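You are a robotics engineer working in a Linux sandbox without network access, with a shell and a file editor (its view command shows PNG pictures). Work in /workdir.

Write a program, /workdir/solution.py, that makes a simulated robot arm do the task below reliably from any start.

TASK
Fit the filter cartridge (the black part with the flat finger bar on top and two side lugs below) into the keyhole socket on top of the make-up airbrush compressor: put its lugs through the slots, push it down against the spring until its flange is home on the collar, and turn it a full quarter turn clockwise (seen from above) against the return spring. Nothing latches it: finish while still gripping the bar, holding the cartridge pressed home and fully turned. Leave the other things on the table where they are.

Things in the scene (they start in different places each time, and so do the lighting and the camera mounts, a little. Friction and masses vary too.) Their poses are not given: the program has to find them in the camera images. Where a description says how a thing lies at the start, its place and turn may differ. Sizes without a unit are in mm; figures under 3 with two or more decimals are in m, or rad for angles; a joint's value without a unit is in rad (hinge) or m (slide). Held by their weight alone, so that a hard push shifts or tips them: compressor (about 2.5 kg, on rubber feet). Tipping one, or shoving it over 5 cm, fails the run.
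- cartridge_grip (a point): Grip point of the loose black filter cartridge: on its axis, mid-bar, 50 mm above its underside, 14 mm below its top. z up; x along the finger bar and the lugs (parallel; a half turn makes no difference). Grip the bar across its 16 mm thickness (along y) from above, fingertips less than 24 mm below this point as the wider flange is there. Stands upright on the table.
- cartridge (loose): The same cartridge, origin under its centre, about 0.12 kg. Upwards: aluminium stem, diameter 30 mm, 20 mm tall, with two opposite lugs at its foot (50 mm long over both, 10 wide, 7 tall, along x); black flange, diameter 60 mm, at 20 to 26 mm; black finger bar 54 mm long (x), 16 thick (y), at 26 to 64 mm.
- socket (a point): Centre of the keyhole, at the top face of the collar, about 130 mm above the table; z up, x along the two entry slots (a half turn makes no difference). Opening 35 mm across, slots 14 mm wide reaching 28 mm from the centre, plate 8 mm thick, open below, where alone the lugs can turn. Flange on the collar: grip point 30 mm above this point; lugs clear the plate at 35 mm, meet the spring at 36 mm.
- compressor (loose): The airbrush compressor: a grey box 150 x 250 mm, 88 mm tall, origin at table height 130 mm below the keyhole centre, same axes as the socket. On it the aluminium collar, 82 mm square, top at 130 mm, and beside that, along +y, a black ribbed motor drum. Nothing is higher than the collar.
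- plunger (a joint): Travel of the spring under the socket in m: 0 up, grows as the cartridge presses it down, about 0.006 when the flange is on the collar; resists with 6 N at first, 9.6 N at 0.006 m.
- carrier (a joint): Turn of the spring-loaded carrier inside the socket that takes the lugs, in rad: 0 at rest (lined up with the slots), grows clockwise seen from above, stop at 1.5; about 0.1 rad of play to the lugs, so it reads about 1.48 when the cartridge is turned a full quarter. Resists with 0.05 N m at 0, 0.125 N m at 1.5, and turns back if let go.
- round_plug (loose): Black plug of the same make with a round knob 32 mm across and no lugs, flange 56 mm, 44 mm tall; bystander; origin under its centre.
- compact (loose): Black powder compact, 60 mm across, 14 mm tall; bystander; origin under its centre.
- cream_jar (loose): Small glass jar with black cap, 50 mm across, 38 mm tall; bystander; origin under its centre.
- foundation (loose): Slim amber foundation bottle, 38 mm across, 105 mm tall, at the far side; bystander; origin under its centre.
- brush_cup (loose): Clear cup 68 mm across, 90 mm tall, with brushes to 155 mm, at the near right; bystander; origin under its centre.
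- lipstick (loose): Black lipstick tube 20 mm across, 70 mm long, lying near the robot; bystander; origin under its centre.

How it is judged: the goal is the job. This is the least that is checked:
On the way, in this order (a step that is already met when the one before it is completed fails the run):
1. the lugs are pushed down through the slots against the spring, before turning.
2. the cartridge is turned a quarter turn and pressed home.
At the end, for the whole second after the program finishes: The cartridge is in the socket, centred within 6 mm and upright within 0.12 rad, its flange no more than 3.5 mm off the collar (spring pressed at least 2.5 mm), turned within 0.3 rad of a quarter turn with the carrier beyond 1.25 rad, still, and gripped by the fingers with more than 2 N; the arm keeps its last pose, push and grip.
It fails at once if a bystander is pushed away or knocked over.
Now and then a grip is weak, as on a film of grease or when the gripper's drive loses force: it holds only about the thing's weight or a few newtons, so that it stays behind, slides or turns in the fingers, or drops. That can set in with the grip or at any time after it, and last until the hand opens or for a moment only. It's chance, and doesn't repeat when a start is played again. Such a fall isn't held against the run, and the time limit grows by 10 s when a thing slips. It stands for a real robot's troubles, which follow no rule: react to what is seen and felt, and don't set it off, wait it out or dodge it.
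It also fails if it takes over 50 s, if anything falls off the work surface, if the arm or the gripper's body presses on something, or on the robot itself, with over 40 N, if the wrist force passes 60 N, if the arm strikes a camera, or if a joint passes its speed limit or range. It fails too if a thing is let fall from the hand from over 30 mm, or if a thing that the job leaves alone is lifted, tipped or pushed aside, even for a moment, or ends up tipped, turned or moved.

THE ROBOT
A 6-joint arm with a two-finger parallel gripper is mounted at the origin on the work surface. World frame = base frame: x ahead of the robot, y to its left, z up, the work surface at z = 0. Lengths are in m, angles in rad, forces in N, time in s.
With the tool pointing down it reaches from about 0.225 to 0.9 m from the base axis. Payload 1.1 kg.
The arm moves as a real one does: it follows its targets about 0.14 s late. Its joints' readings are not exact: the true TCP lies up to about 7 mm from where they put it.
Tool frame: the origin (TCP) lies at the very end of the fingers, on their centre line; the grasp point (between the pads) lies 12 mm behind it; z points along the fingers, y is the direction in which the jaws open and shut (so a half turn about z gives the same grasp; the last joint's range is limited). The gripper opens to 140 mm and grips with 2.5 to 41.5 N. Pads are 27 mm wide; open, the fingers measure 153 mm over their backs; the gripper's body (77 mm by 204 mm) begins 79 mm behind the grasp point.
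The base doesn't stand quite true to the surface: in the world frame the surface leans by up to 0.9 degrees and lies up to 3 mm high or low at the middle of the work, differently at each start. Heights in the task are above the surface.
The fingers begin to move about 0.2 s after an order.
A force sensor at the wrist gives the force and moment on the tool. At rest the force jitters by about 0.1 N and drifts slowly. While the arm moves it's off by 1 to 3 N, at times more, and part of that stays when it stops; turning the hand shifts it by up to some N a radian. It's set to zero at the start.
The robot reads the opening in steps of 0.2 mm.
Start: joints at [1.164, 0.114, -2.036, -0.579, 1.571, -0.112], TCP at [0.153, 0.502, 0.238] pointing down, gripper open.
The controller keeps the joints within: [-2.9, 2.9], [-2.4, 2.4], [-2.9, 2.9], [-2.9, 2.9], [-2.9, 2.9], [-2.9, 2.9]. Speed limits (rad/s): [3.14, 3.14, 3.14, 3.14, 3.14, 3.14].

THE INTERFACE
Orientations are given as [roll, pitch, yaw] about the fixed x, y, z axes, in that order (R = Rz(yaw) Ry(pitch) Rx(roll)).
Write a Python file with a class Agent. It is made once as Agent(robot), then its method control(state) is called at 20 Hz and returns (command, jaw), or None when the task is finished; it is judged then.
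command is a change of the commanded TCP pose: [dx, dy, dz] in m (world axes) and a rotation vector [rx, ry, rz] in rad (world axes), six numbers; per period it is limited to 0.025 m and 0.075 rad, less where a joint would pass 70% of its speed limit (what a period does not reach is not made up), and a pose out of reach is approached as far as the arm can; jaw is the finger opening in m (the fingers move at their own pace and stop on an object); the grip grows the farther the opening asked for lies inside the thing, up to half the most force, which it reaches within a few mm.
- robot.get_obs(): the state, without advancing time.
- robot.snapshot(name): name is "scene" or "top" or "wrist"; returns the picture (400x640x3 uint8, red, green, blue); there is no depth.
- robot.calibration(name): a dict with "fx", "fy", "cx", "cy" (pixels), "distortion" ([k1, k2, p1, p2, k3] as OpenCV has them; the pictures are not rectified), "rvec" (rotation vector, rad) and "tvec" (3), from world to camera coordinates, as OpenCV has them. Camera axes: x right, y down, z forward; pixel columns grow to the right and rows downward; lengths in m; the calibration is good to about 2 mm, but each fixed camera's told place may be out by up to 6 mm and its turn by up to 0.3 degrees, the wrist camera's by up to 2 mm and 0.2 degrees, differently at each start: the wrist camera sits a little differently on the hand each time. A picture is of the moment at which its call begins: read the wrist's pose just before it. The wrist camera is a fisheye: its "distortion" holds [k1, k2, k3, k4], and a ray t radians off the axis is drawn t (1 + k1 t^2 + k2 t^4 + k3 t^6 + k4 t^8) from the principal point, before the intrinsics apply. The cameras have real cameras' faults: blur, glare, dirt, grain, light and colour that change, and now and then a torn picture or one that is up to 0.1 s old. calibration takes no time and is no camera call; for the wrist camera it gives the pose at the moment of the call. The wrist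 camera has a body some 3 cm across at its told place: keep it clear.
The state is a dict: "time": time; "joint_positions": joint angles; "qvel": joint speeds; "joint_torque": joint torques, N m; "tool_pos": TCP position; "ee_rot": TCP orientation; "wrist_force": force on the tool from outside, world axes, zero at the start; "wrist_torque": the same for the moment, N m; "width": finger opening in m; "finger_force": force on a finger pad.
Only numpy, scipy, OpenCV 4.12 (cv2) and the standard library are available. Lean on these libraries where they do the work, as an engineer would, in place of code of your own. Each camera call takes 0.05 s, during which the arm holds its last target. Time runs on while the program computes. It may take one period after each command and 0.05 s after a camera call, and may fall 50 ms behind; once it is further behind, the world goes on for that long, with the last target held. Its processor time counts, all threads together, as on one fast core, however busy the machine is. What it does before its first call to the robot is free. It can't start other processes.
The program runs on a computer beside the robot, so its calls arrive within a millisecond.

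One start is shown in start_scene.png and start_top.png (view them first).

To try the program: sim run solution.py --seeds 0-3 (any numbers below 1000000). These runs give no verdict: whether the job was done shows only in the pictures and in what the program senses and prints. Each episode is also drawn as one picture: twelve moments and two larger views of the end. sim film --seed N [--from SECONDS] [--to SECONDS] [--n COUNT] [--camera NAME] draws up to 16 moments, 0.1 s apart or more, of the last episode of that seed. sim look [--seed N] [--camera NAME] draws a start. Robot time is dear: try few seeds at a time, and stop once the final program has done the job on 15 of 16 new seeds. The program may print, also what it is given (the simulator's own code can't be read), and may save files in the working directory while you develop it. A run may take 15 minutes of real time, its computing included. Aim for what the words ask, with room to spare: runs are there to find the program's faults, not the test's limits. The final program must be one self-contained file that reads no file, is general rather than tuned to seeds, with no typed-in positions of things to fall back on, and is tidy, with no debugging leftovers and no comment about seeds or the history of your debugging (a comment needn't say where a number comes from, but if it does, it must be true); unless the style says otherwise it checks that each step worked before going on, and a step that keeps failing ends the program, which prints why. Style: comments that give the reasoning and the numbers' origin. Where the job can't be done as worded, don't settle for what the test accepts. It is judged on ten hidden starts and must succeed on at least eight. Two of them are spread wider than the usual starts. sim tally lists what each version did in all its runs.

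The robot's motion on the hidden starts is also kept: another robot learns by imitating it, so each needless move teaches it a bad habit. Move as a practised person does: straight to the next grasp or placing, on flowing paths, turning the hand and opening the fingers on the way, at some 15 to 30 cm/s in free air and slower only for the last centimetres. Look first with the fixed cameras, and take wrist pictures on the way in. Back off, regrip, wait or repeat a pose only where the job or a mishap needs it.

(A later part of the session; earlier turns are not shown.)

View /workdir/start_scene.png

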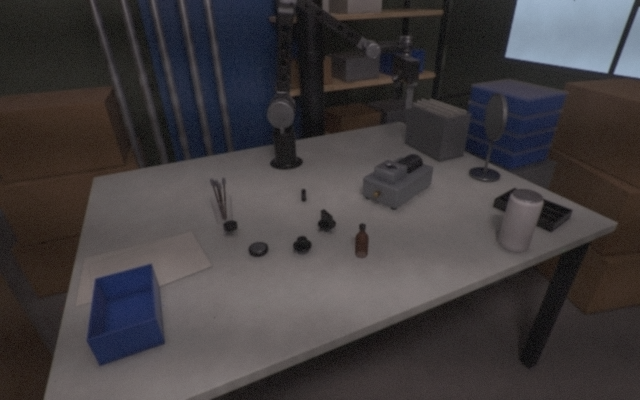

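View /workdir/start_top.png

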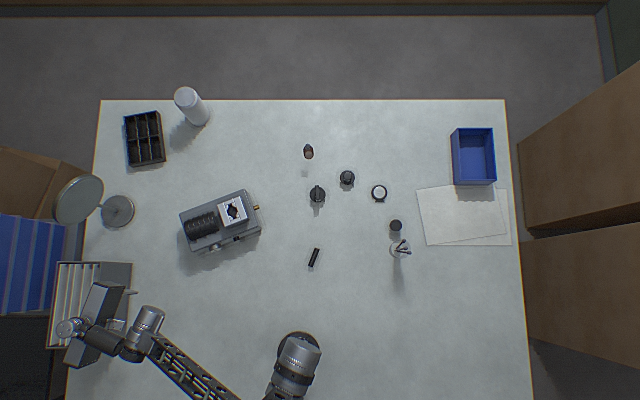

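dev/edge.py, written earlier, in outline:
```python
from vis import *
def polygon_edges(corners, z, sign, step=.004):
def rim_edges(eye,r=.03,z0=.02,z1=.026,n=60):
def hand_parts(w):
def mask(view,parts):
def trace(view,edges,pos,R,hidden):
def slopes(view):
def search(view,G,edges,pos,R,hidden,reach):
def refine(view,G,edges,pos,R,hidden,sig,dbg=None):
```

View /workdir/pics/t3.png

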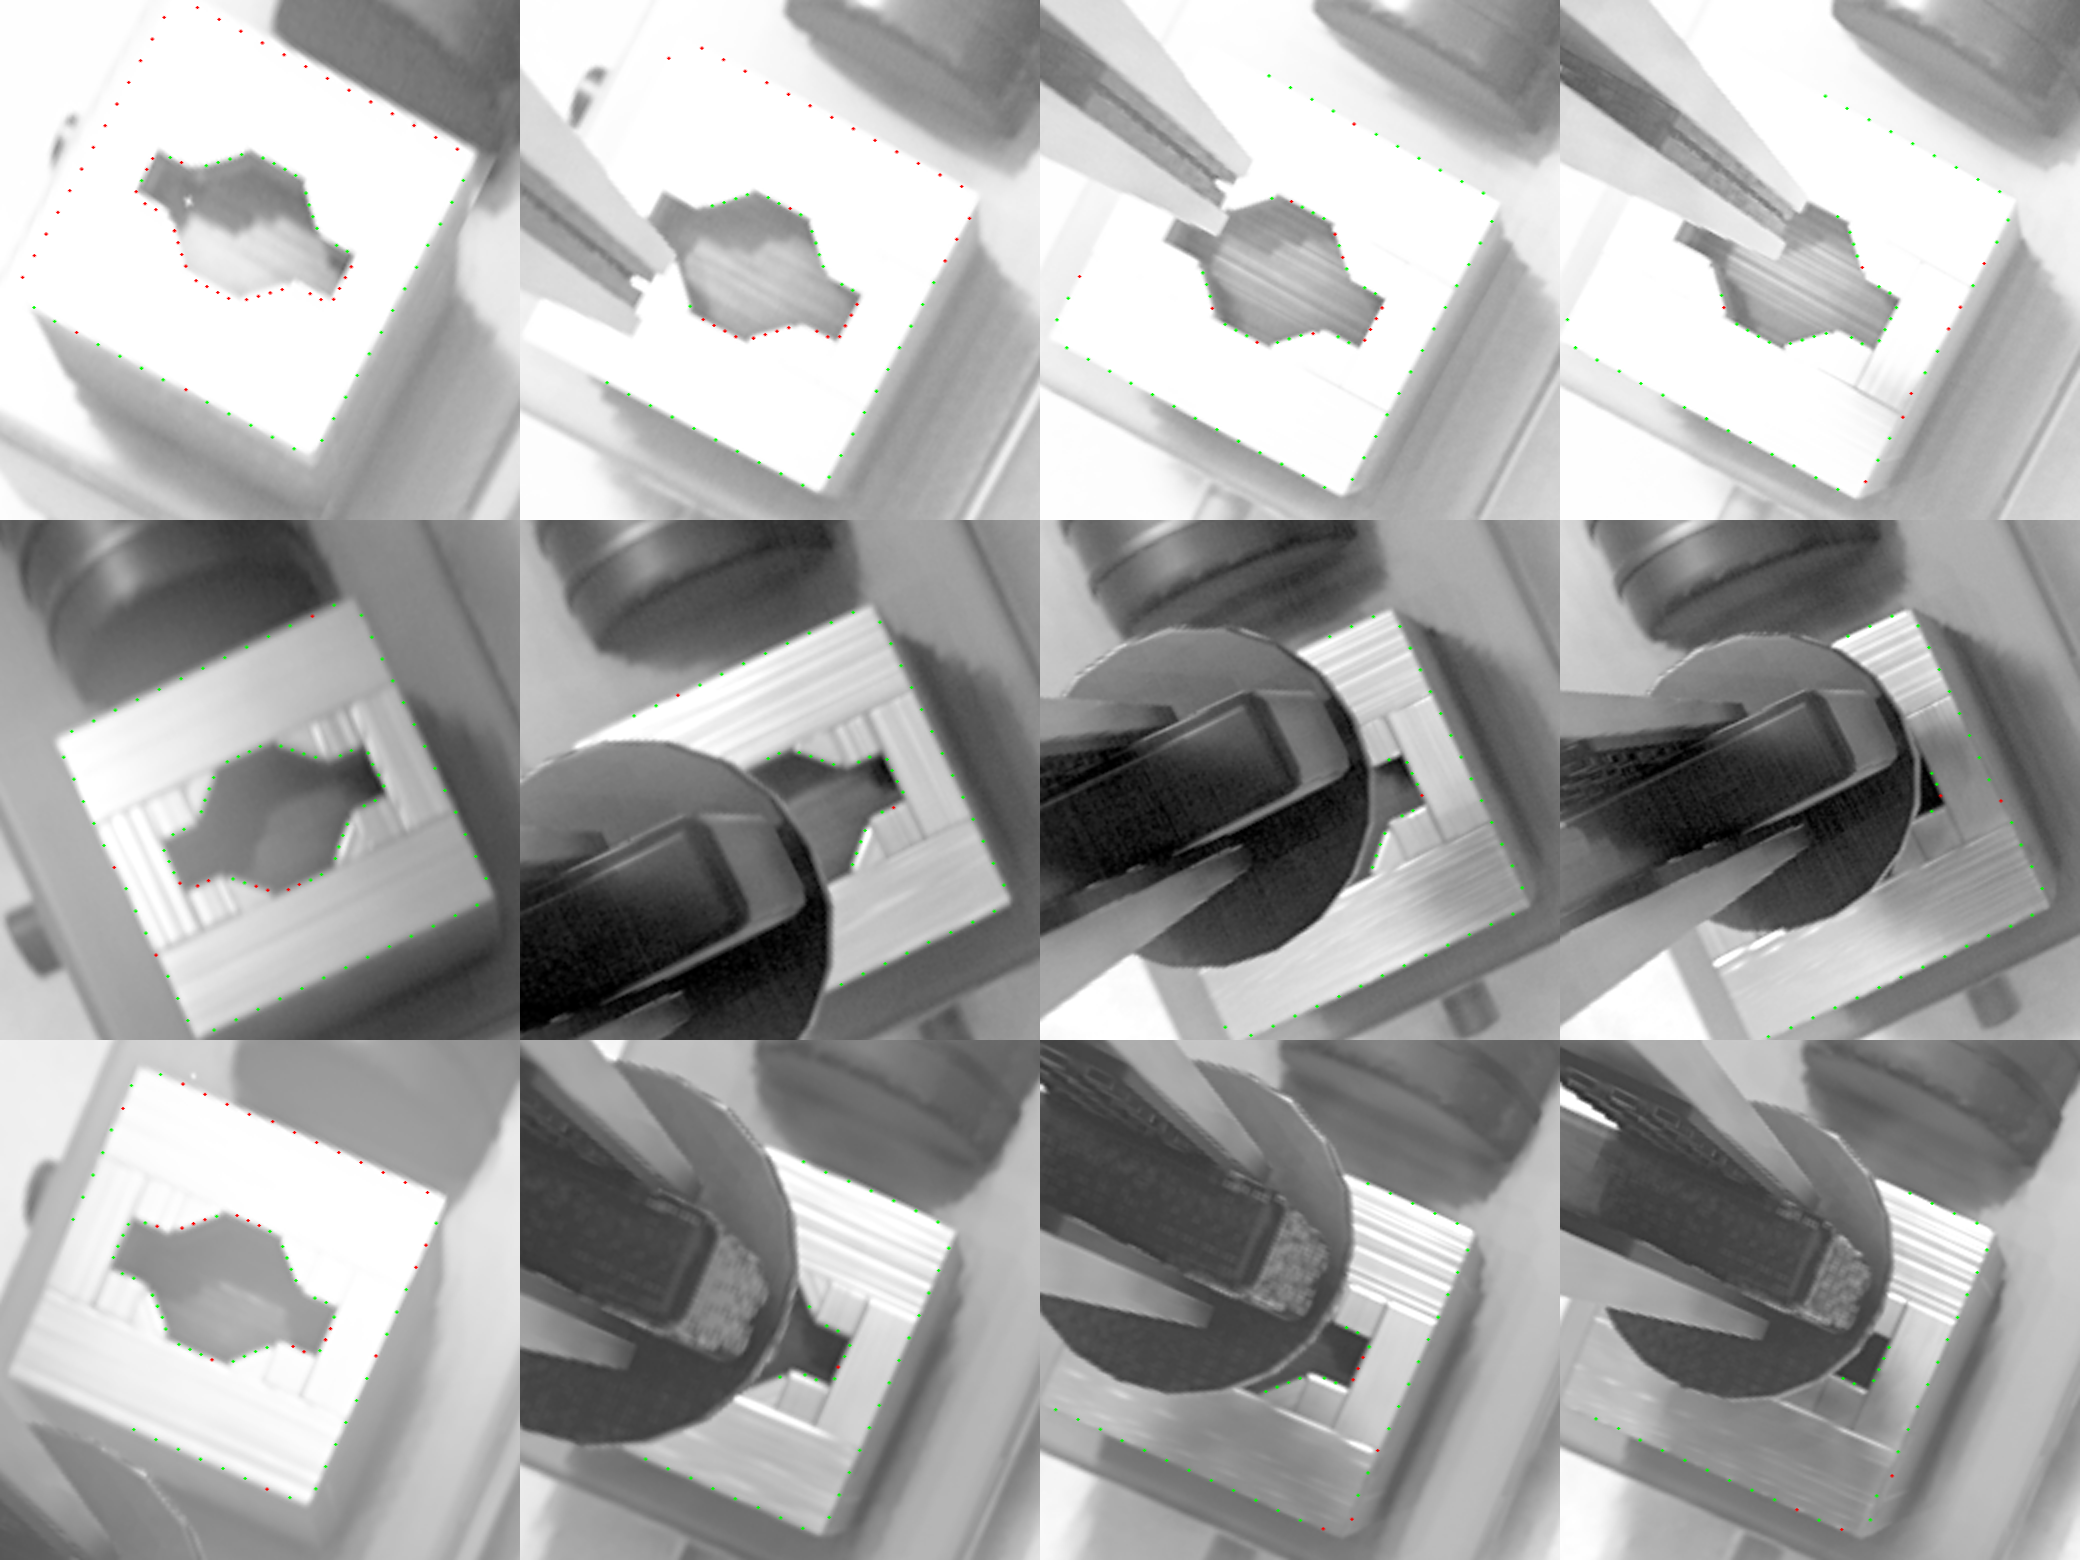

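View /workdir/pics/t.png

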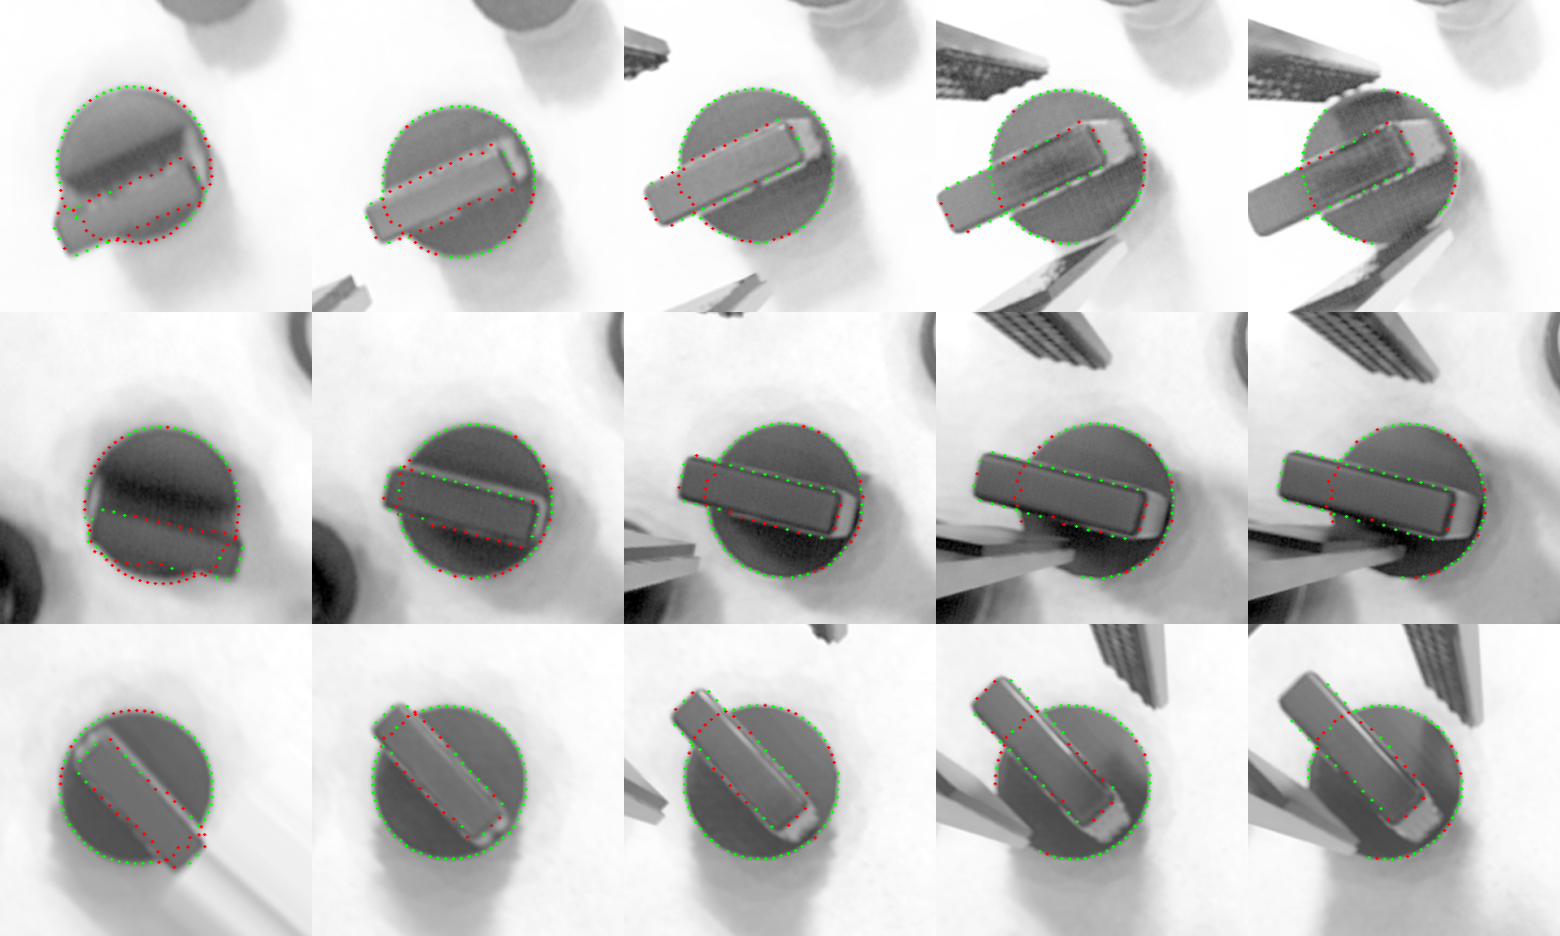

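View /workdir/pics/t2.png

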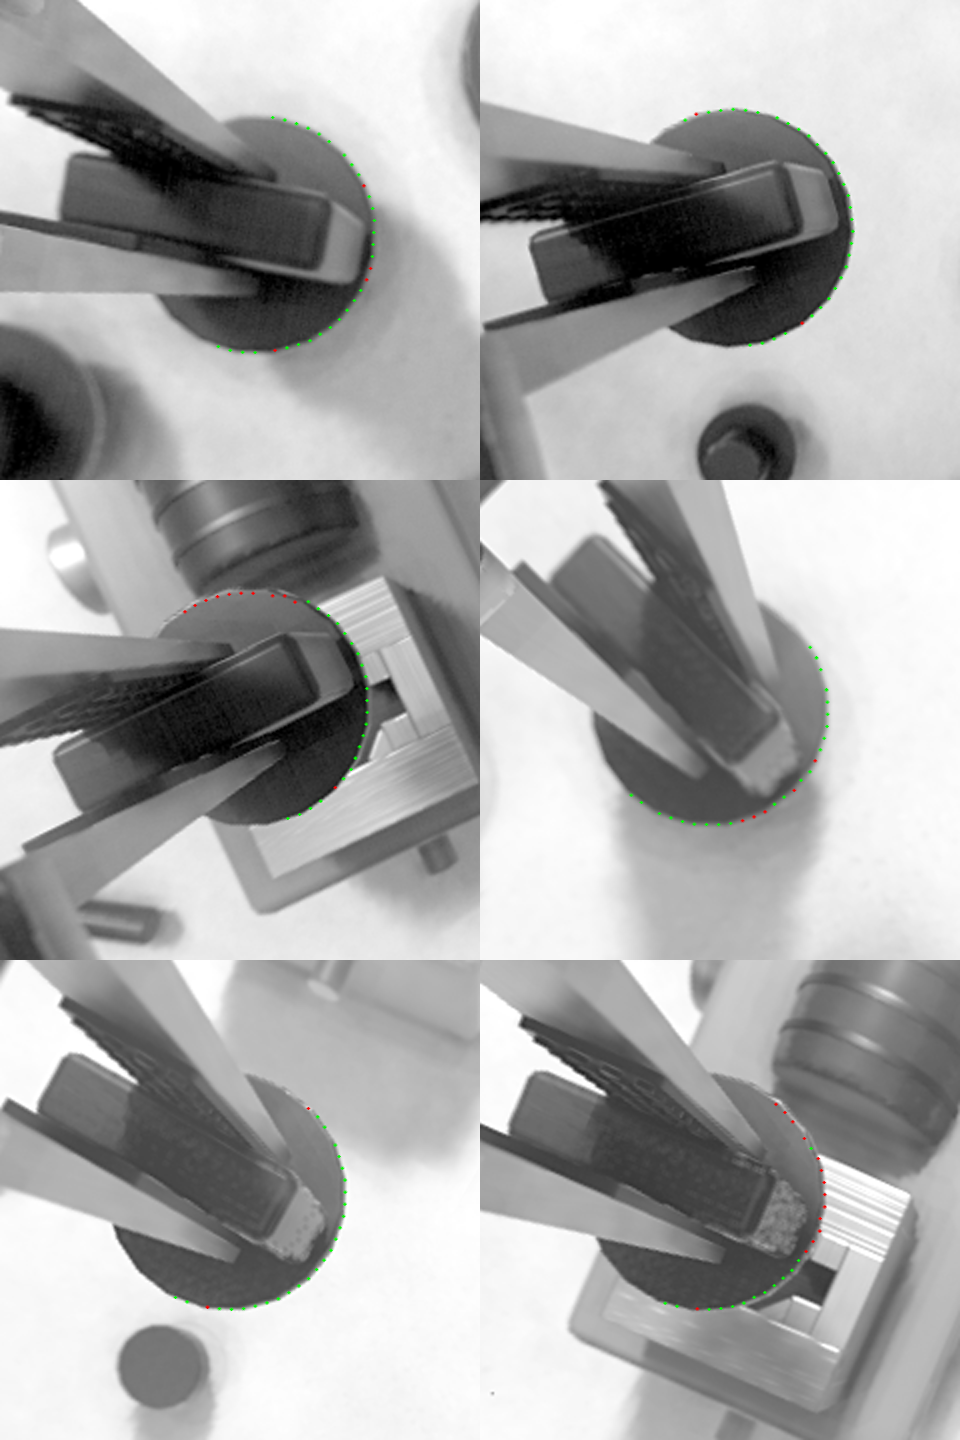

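```bash
cd /workdir; cat > dev/t3.py <<'E'
import sys; sys.path.insert(0,'dev')
from edge import *
import pickle,time
np.set_printoptions(precision=2,suppress=True,linewidth=200)
def barscore(v,G,c,hid):
    mag=np.linalg.norm(G,axis=2,keepdims=True); U=G/(mag+2*mag.mean())
    out=[]
    for y in np.arange(48)*np.pi/48:
        P,uv,t,n,s=trace(v,BAR_EDGES,c,rot_z(y),hid)
        pts=(uv[:,None]+np.array([-2,0,2])[:,None]*n[:,None]).astype(np.float32)
        e=np.abs((cv2.remap(U,pts,None,1)*n[:,None]).sum(2)).max(1)
        out.append(e.mean())
    out=np.array(out); return out.argmax()*np.pi/48,out.max(),np.median(out)
D=[]
for k,f in enumerate(('89681','56298','40386')):
  d=pickle.load(open('data/w_%s.pkl'%f,'rb')); S,ys,C,yc=d['est']; print(f,yc%np.pi)
  e=pickle.load(open('data/s%03d.pkl'%k,'rb'))
  top=Picture(np.mean(e['top'],0),e['top_cal'])
  for m,C in dark_spots(top,S)[:5]:
   for i in (6,7,8,9,10):
    tag,st,cal,im=d['shots'][i]
    pic=Picture(im,cal); Rt=Rotation.from_euler('xyz',st['ee_rot']).as_matrix(); p=st['tool_pos']
    hand=[h@Rt.T+p for h in hand_parts(st['width'])]
    if np.linalg.norm((C-p)[:2])>.2: continue
    v=pic.plan(C+UP*.026,.0005,(240,240)); G=slopes(v); hid=mask(v,hand); R=np.eye(3)
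    E=rim_edges(pic.eye-C,.0297); c,m=search(v,G,E,C,R,hid,36)
    r=refine(v,G,E,c,R,hid,np.array([.01,.01,.05,1e-4,1e-4,1e-4]),D if i==8 else None)
    if r: print(C,i,'%.2f'%m,r[0]*1e3,'%.2f'%r[2],np.array(barscore(v,G,r[0],hid)))
show(D,'pics/t.png',4)
# brushes: plan views at tip height
T=[]
for k in range(20):
  e=pickle.load(open('data/s%03d.pkl'%k,'rb'))
  top=Picture(np.mean(e['top'],0),e['top_cal']); sc=Picture(np.mean(e['scene'],0),e['scene_cal'])
  a=rank(top,sc,dark_spots(top,None))[0]; C=a[2]; print(k,C*1e3,a[0],a[3])
  v=top.plan(C+UP*.145,.0015,(300,300)); im=cv2.cvtColor(np.clip(v.grey/np.percentile(v.grey,90)*220,0,255).astype(np.uint8),8)
  b=v.project(np.array([[.0385,.102,.145],[-.0385,.102,.145],[-.0385,-.102,.145],[.0385,-.102,.145]])@rot_z(a[3][1]).T+C)
  cv2.polylines(im,[b.astype(np.int32)],True,(0,0,255)); cv2.circle(im,(150,150),73,(255,0,0)); T.append(im)
cv2.imwrite('pics/t2.png',np.vstack([np.hstack(T[i:i+5]) for i in range(0,20,5)]))
E
python3 dev/t3.py
```

View /workdir/pics/t2.png

View /workdir/pics/t.png

```text
89681 0.39269908169872403
[ 0.6  -0.26  0.  ] 6 0.67 [ 598.89 -272.98    0.71] 0.22 [0.13 0.38 0.31]
[ 0.6  -0.26  0.  ] 7 0.64 [ 603.23 -278.44   -3.86] 0.28 [0.98 0.41 0.34]
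[ 0.6  -0.26  0.  ] 8 0.66 [ 598.71 -270.91    1.51] 0.35 [0.92 0.41 0.33]
[ 0.6  -0.26  0.  ] 9 0.66 [ 602.02 -273.59  -21.39] 0.92 [0.92 0.41 0.32]
[ 0.6  -0.26  0.  ] 10 0.63 [ 602.08 -273.99  -18.95] 0.83 [1.11 0.42 0.32]
[ 0.48 -0.23  0.  ] 6 0.71 [ 466.87 -231.25   -5.15] 0.65 [0.46 0.62 0.28]
[ 0.48 -0.23  0.  ] 7 0.70 [ 470.56 -237.27   -9.54] 0.73 [0.46 0.61 0.25]
[ 0.48 -0.23  0.  ] 8 0.75 [ 466.19 -229.61   -3.35] 0.88 [0.46 0.7  0.25]
[ 0.48 -0.23  0.  ] 9 0.72 [ 465.89 -229.83   -2.66] 0.77 [0.46 0.7  0.22]
[ 0.48 -0.23  0.  ] 10 0.71 [ 465.52 -230.03   -2.48] 0.70 [0.46 0.69 0.22]
[ 0.5  -0.15  0.  ] 6 0.40 [ 494.95 -158.4     6.19] 0.22 [1.7  0.36 0.29]
[ 0.5  -0.15  0.  ] 7 0.41 [ 504.89 -159.19   -2.4 ] 0.17 [2.55 0.32 0.26]
[ 0.5  -0.15  0.  ] 8 0.38 [ 480.94 -135.75  -67.27] 0.33 [0.46 0.28 0.19]
[ 0.5  -0.15  0.  ] 9 0.39 [ 491.82 -152.58   -1.74] 0.25 [3.01 0.25 0.21]
[ 0.5  -0.15  0.  ] 10 0.35 [ 495.49 -153.65    4.79] 0.20 [2.75 0.24 0.19]
56298 2.945243112740431
[ 0.47 -0.28  0.  ] 6 0.61 [ 480.39 -284.79    2.27] 0.23 [2.29 0.31 0.23]
[ 0.47 -0.28  0.  ] 7 0.58 [ 468.14 -291.14  -26.2 ] 0.49 [2.23 0.3  0.2 ]
Traceback (most recent call last):
  File "/workdir/dev/t3.py", line 28, in <module>
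    if r: print(C,i,'%.2f'%m,r[0]*1e3,'%.2f'%r[2],np.array(barscore(v,G,r[0],hid)))
                                                           ~~~~~~~~^^^^^^^^^^^^^^
  File "/workdir/dev/t3.py", line 11, in barscore
    e=np.abs((cv2.remap(U,pts,None,1)*n[:,None]).sum(2)).max(1)
              ~~~~~~~~~^^^^^^^^^^^^^^
cv2.error: OpenCV(4.12.0) /io/opencv/modules/imgproc/src/imgwarp.cpp:1703: error: (-215:Assertion failed) !_map1.empty() in function 'remap'
```

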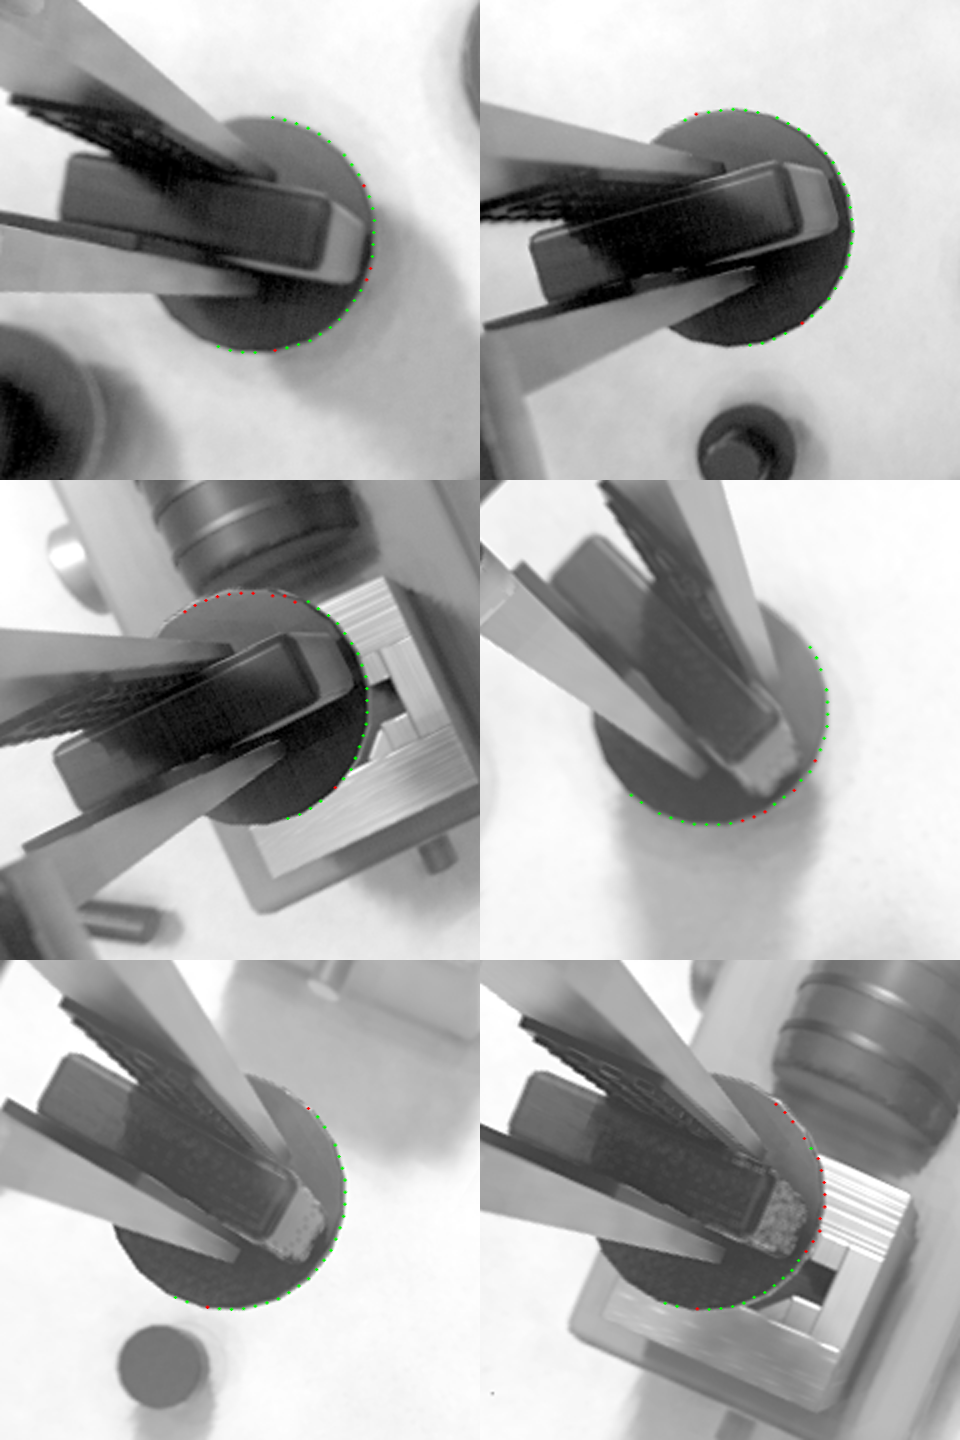

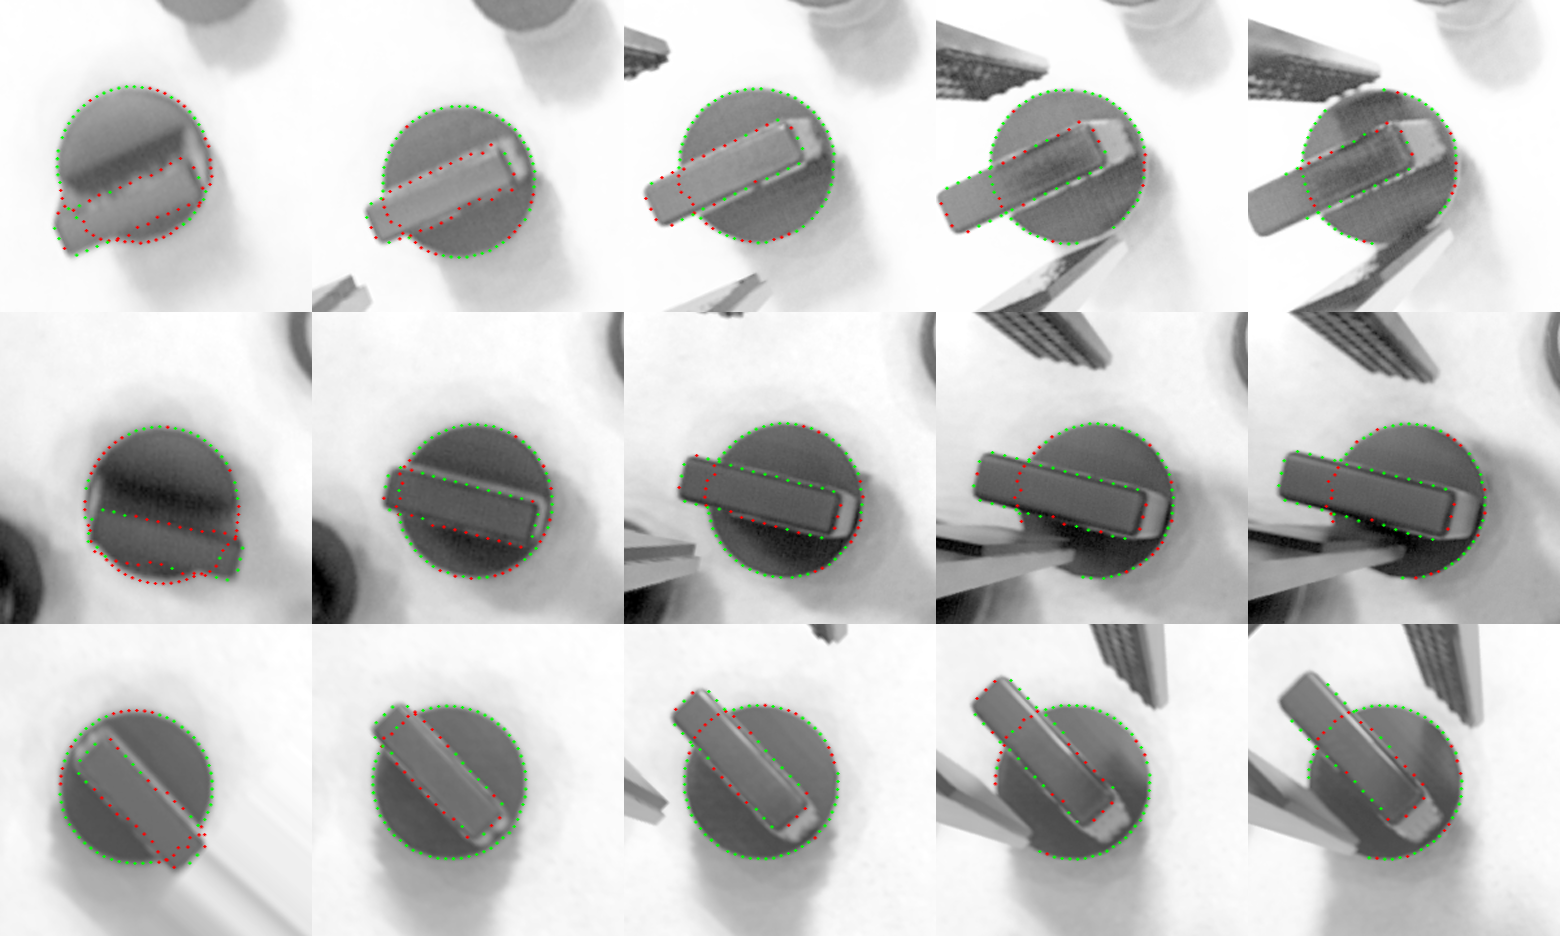

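```bash
cd /workdir; sed -i 's/        pts=(uv\[:,None\]+np.array(\[-2,0,2\])/        if len(P)==0: out.append(0); continue\n&/' dev/t3.py; python3 dev/t3.py | tail -62
```

View /workdir/pics/t2.png

```text
[ 0.5  -0.15  0.  ] 9 0.39 [ 491.82 -152.58   -1.74] 0.25 [3.01 0.25 0.21]
[ 0.5  -0.15  0.  ] 10 0.35 [ 495.49 -153.65    4.79] 0.20 [2.75 0.24 0.19]
56298 2.945243112740431
[ 0.47 -0.28  0.  ] 6 0.61 [ 480.39 -284.79    2.27] 0.23 [2.29 0.31 0.23]
[ 0.47 -0.28  0.  ] 7 0.58 [ 468.14 -291.14  -26.2 ] 0.49 [2.23 0.3  0.2 ]
[ 0.47 -0.28  0.  ] 8 0.45 [ 467.23 -289.39  -23.05] 0.71 [1.11 0.72 0.  ]
[ 0.47 -0.28  0.  ] 9 0.42 [ 475.91 -290.03   -1.98] 0.60 [1.37 0.75 0.  ]
[ 0.62 -0.32  0.  ] 6 0.38 [ 613.57 -331.36   -4.55] 0.17 [2.29 0.27 0.22]
[ 0.62 -0.32  0.  ] 7 0.42 [ 618.88 -326.52    1.66] 0.28 [2.03 0.27 0.2 ]
[ 0.62 -0.32  0.  ] 8 0.39 [ 620.23 -325.83    2.8 ] 0.30 [1.77 0.23 0.18]
[ 0.62 -0.32  0.  ] 9 0.36 [ 619.17 -327.46   -2.49] 0.23 [0.26 0.22 0.18]
[ 0.62 -0.32  0.  ] 10 0.41 [ 611.92 -330.74   -2.83] 0.40 [2.29 0.25 0.22]
[ 0.55 -0.24  0.  ] 6 0.73 [ 550.24 -256.52   -4.89] 0.58 [2.95 0.44 0.23]
[ 0.55 -0.24  0.  ] 7 0.70 [ 550.15 -254.91   -2.46] 0.77 [2.88 0.57 0.27]
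[ 0.55 -0.24  0.  ] 8 0.71 [ 549.52 -254.3    -2.27] 0.85 [2.88 0.55 0.22]
[ 0.55 -0.24  0.  ] 9 0.70 [ 549.44 -254.46   -1.12] 0.70 [2.88 0.57 0.21]
[ 0.55 -0.24  0.  ] 10 0.55 [ 550.26 -255.07   -5.6 ] 0.69 [2.88 0.57 0.2 ]
[ 0.62 -0.17  0.  ] 6 0.70 [ 632.03 -190.74  -16.68] 0.80 [1.24 0.28 0.24]
[ 0.62 -0.17  0.  ] 7 0.67 [ 631.66 -189.36  -16.91] 0.75 [2.95 0.28 0.24]
[ 0.62 -0.17  0.  ] 8 0.62 [ 631.17 -187.98  -17.5 ] 0.82 [3.01 0.32 0.23]
[ 0.62 -0.17  0.  ] 9 0.57 [ 630.96 -187.81  -17.  ] 0.80 [2.88 0.36 0.24]
[ 0.62 -0.17  0.  ] 10 0.54 [ 629.27 -190.6    -8.06] 0.28 [2.62 0.37 0.29]
40386 2.356194490192345
[ 0.47 -0.27  0.  ] 7 0.62 [ 464.39 -269.26   -3.11] 0.28 [1.7  0.4  0.25]
[ 0.47 -0.27  0.  ] 8 0.64 [ 463.35 -273.42   -1.39] 0.32 [1.37 0.34 0.22]
[ 0.47 -0.27  0.  ] 9 0.66 [ 461.76 -274.     -3.81] 0.42 [1.11 0.27 0.2 ]
[ 0.47 -0.27  0.  ] 10 0.62 [ 464.02 -273.4    -0.93] 0.27 [0.33 0.26 0.16]
[ 0.5  -0.14  0.  ] 6 0.43 [ 483.98 -147.98    3.09] 0.30 [1.44 0.36 0.21]
[ 0.5  -0.14  0.  ] 7 0.35 [ 486.47 -133.21   -7.64] 0.26 [1.37 0.31 0.13]
[ 0.5  -0.14  0.  ] 8 0.35 [ 486.08 -158.91   -1.02] 0.06 [0.2  0.28 0.18]
[ 0.5  -0.14  0.  ] 9 0.36 [ 488.94 -160.41   -0.41] 0.16 [0.2  0.24 0.17]
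[ 0.5  -0.14  0.  ] 10 0.43 [ 492.22 -160.36    0.81] 0.15 [2.36 0.23 0.1 ]
[ 0.58 -0.13  0.  ] 6 0.81 [ 576.72 -131.72   -4.46] 0.80 [2.29 0.63 0.32]
[ 0.58 -0.13  0.  ] 7 0.74 [ 576.35 -130.43   -4.16] 0.88 [2.29 0.65 0.24]
[ 0.58 -0.13  0.  ] 8 0.74 [ 575.88 -129.79   -4.27] 0.80 [2.29 0.66 0.23]
[ 0.58 -0.13  0.  ] 9 0.71 [ 575.8  -129.82   -3.64] 0.78 [2.29 0.64 0.21]
[ 0.58 -0.13  0.  ] 10 0.61 [ 575.69 -129.72   -3.32] 0.83 [2.29 0.62 0.21]
[ 0.74 -0.07  0.  ] 6 0.21 [748.5  -74.4    4.91] 0.20 [0.46 0.22 0.18]
[ 0.74 -0.07  0.  ] 7 0.23 [751.73 -71.59  -3.92] 0.30 [0.39 0.23 0.19]
[ 0.74 -0.07  0.  ] 8 0.20 [744.74 -58.82  -1.26] 0.28 [2.09 0.25 0.17]
[ 0.74 -0.07  0.  ] 9 0.19 [744.78 -59.6   -3.54] 0.23 [2.16 0.24 0.18]
[ 0.74 -0.07  0.  ] 10 0.16 [746.71 -63.69  -3.4 ] 0.25 [2.23 0.23 0.14]
0 [ 476. -226.    0.] 0.06791222095489502 ([0.8920649886131287, 0.890769362449646], np.float64(0.39269908169872414))
1 [ 548. -242.    0.] 0.03030860424041748 ([0.9401825070381165, 0.6776415705680847], np.float64(2.945243112740431))
2 [ 584. -130.    0.] 0.09498727321624756 ([0.9125950932502747, 0.7981675863265991], np.float64(2.356194490192345))
3 [ 408. -242.    0.] 0.10836434364318848 ([0.9065353274345398, 0.9408718347549438], np.float64(0.19634954084936207))
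4 [ 616. -206.    0.] 0.1414783000946045 ([0.9653821587562561, 0.8684216141700745], np.float64(0.19634954084936207))
5 [ 536. -342.    0.] 0.08219021558761597 ([0.9274262189865112, 0.8821091055870056], np.float64(0.39269908169872414))
6 [564. -62.   0.] 0.09171277284622192 ([0.9402176141738892, 0.8835710883140564], np.float64(1.9634954084936207))
7 [ 416. -246.    0.] 0.10787349939346313 ([0.9090090394020081, 0.9508786797523499], np.float64(2.945243112740431))
8 [ 440. -258.    0.] 0.12785756587982178 ([0.8730558753013611, 0.8878252506256104], np.float64(2.1598449493429825))
9 [ 520. -182.    0.] 0.06797623634338379 ([0.9354149699211121, 0.8874180912971497], np.float64(2.356194490192345))
10 [ 376. -350.    0.] 0.06700962781906128 ([0.9613280296325684, 0.9311202168464661], np.float64(0.0))
11 [ 376. -266.    0.] 0.08189058303833008 ([0.9439867734909058, 0.8751336336135864], np.float64(0.19634954084936207))
12 [ 520. -250.    0.] 0.16355937719345093 ([0.8994920253753662, 0.8534097671508789], np.float64(1.3744467859455345))
13 [ 688. -162.    0.] 0.12174069881439209 ([0.9317314028739929, 0.9083071351051331], np.float64(2.1598449493429825))
14 [ 520. -362.    0.] 0.12388235330581665 ([0.8824725151062012, 0.967399537563324], np.float64(2.748893571891069))
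15 [ 400. -218.    0.] 0.12505292892456055 ([0.8993750214576721, 0.9486972093582153], np.float64(2.748893571891069))
16 [ 496. -210.    0.] 0.0988311767578125 ([0.8704638481140137, 0.7283052206039429], np.float64(0.39269908169872414))
17 [ 384. -242.    0.] 0.09887659549713135 ([0.9212062358856201, 0.9026525616645813], np.float64(0.0))
18 [ 508. -198.    0.] 0.04851412773132324 ([0.9057555198669434, 0.8302098512649536], np.float64(1.1780972450961724))
19 [ 500. -134.    0.] 0.1121758222579956 ([0.9238982200622559, 0.8961951732635498], np.float64(2.356194490192345))
```

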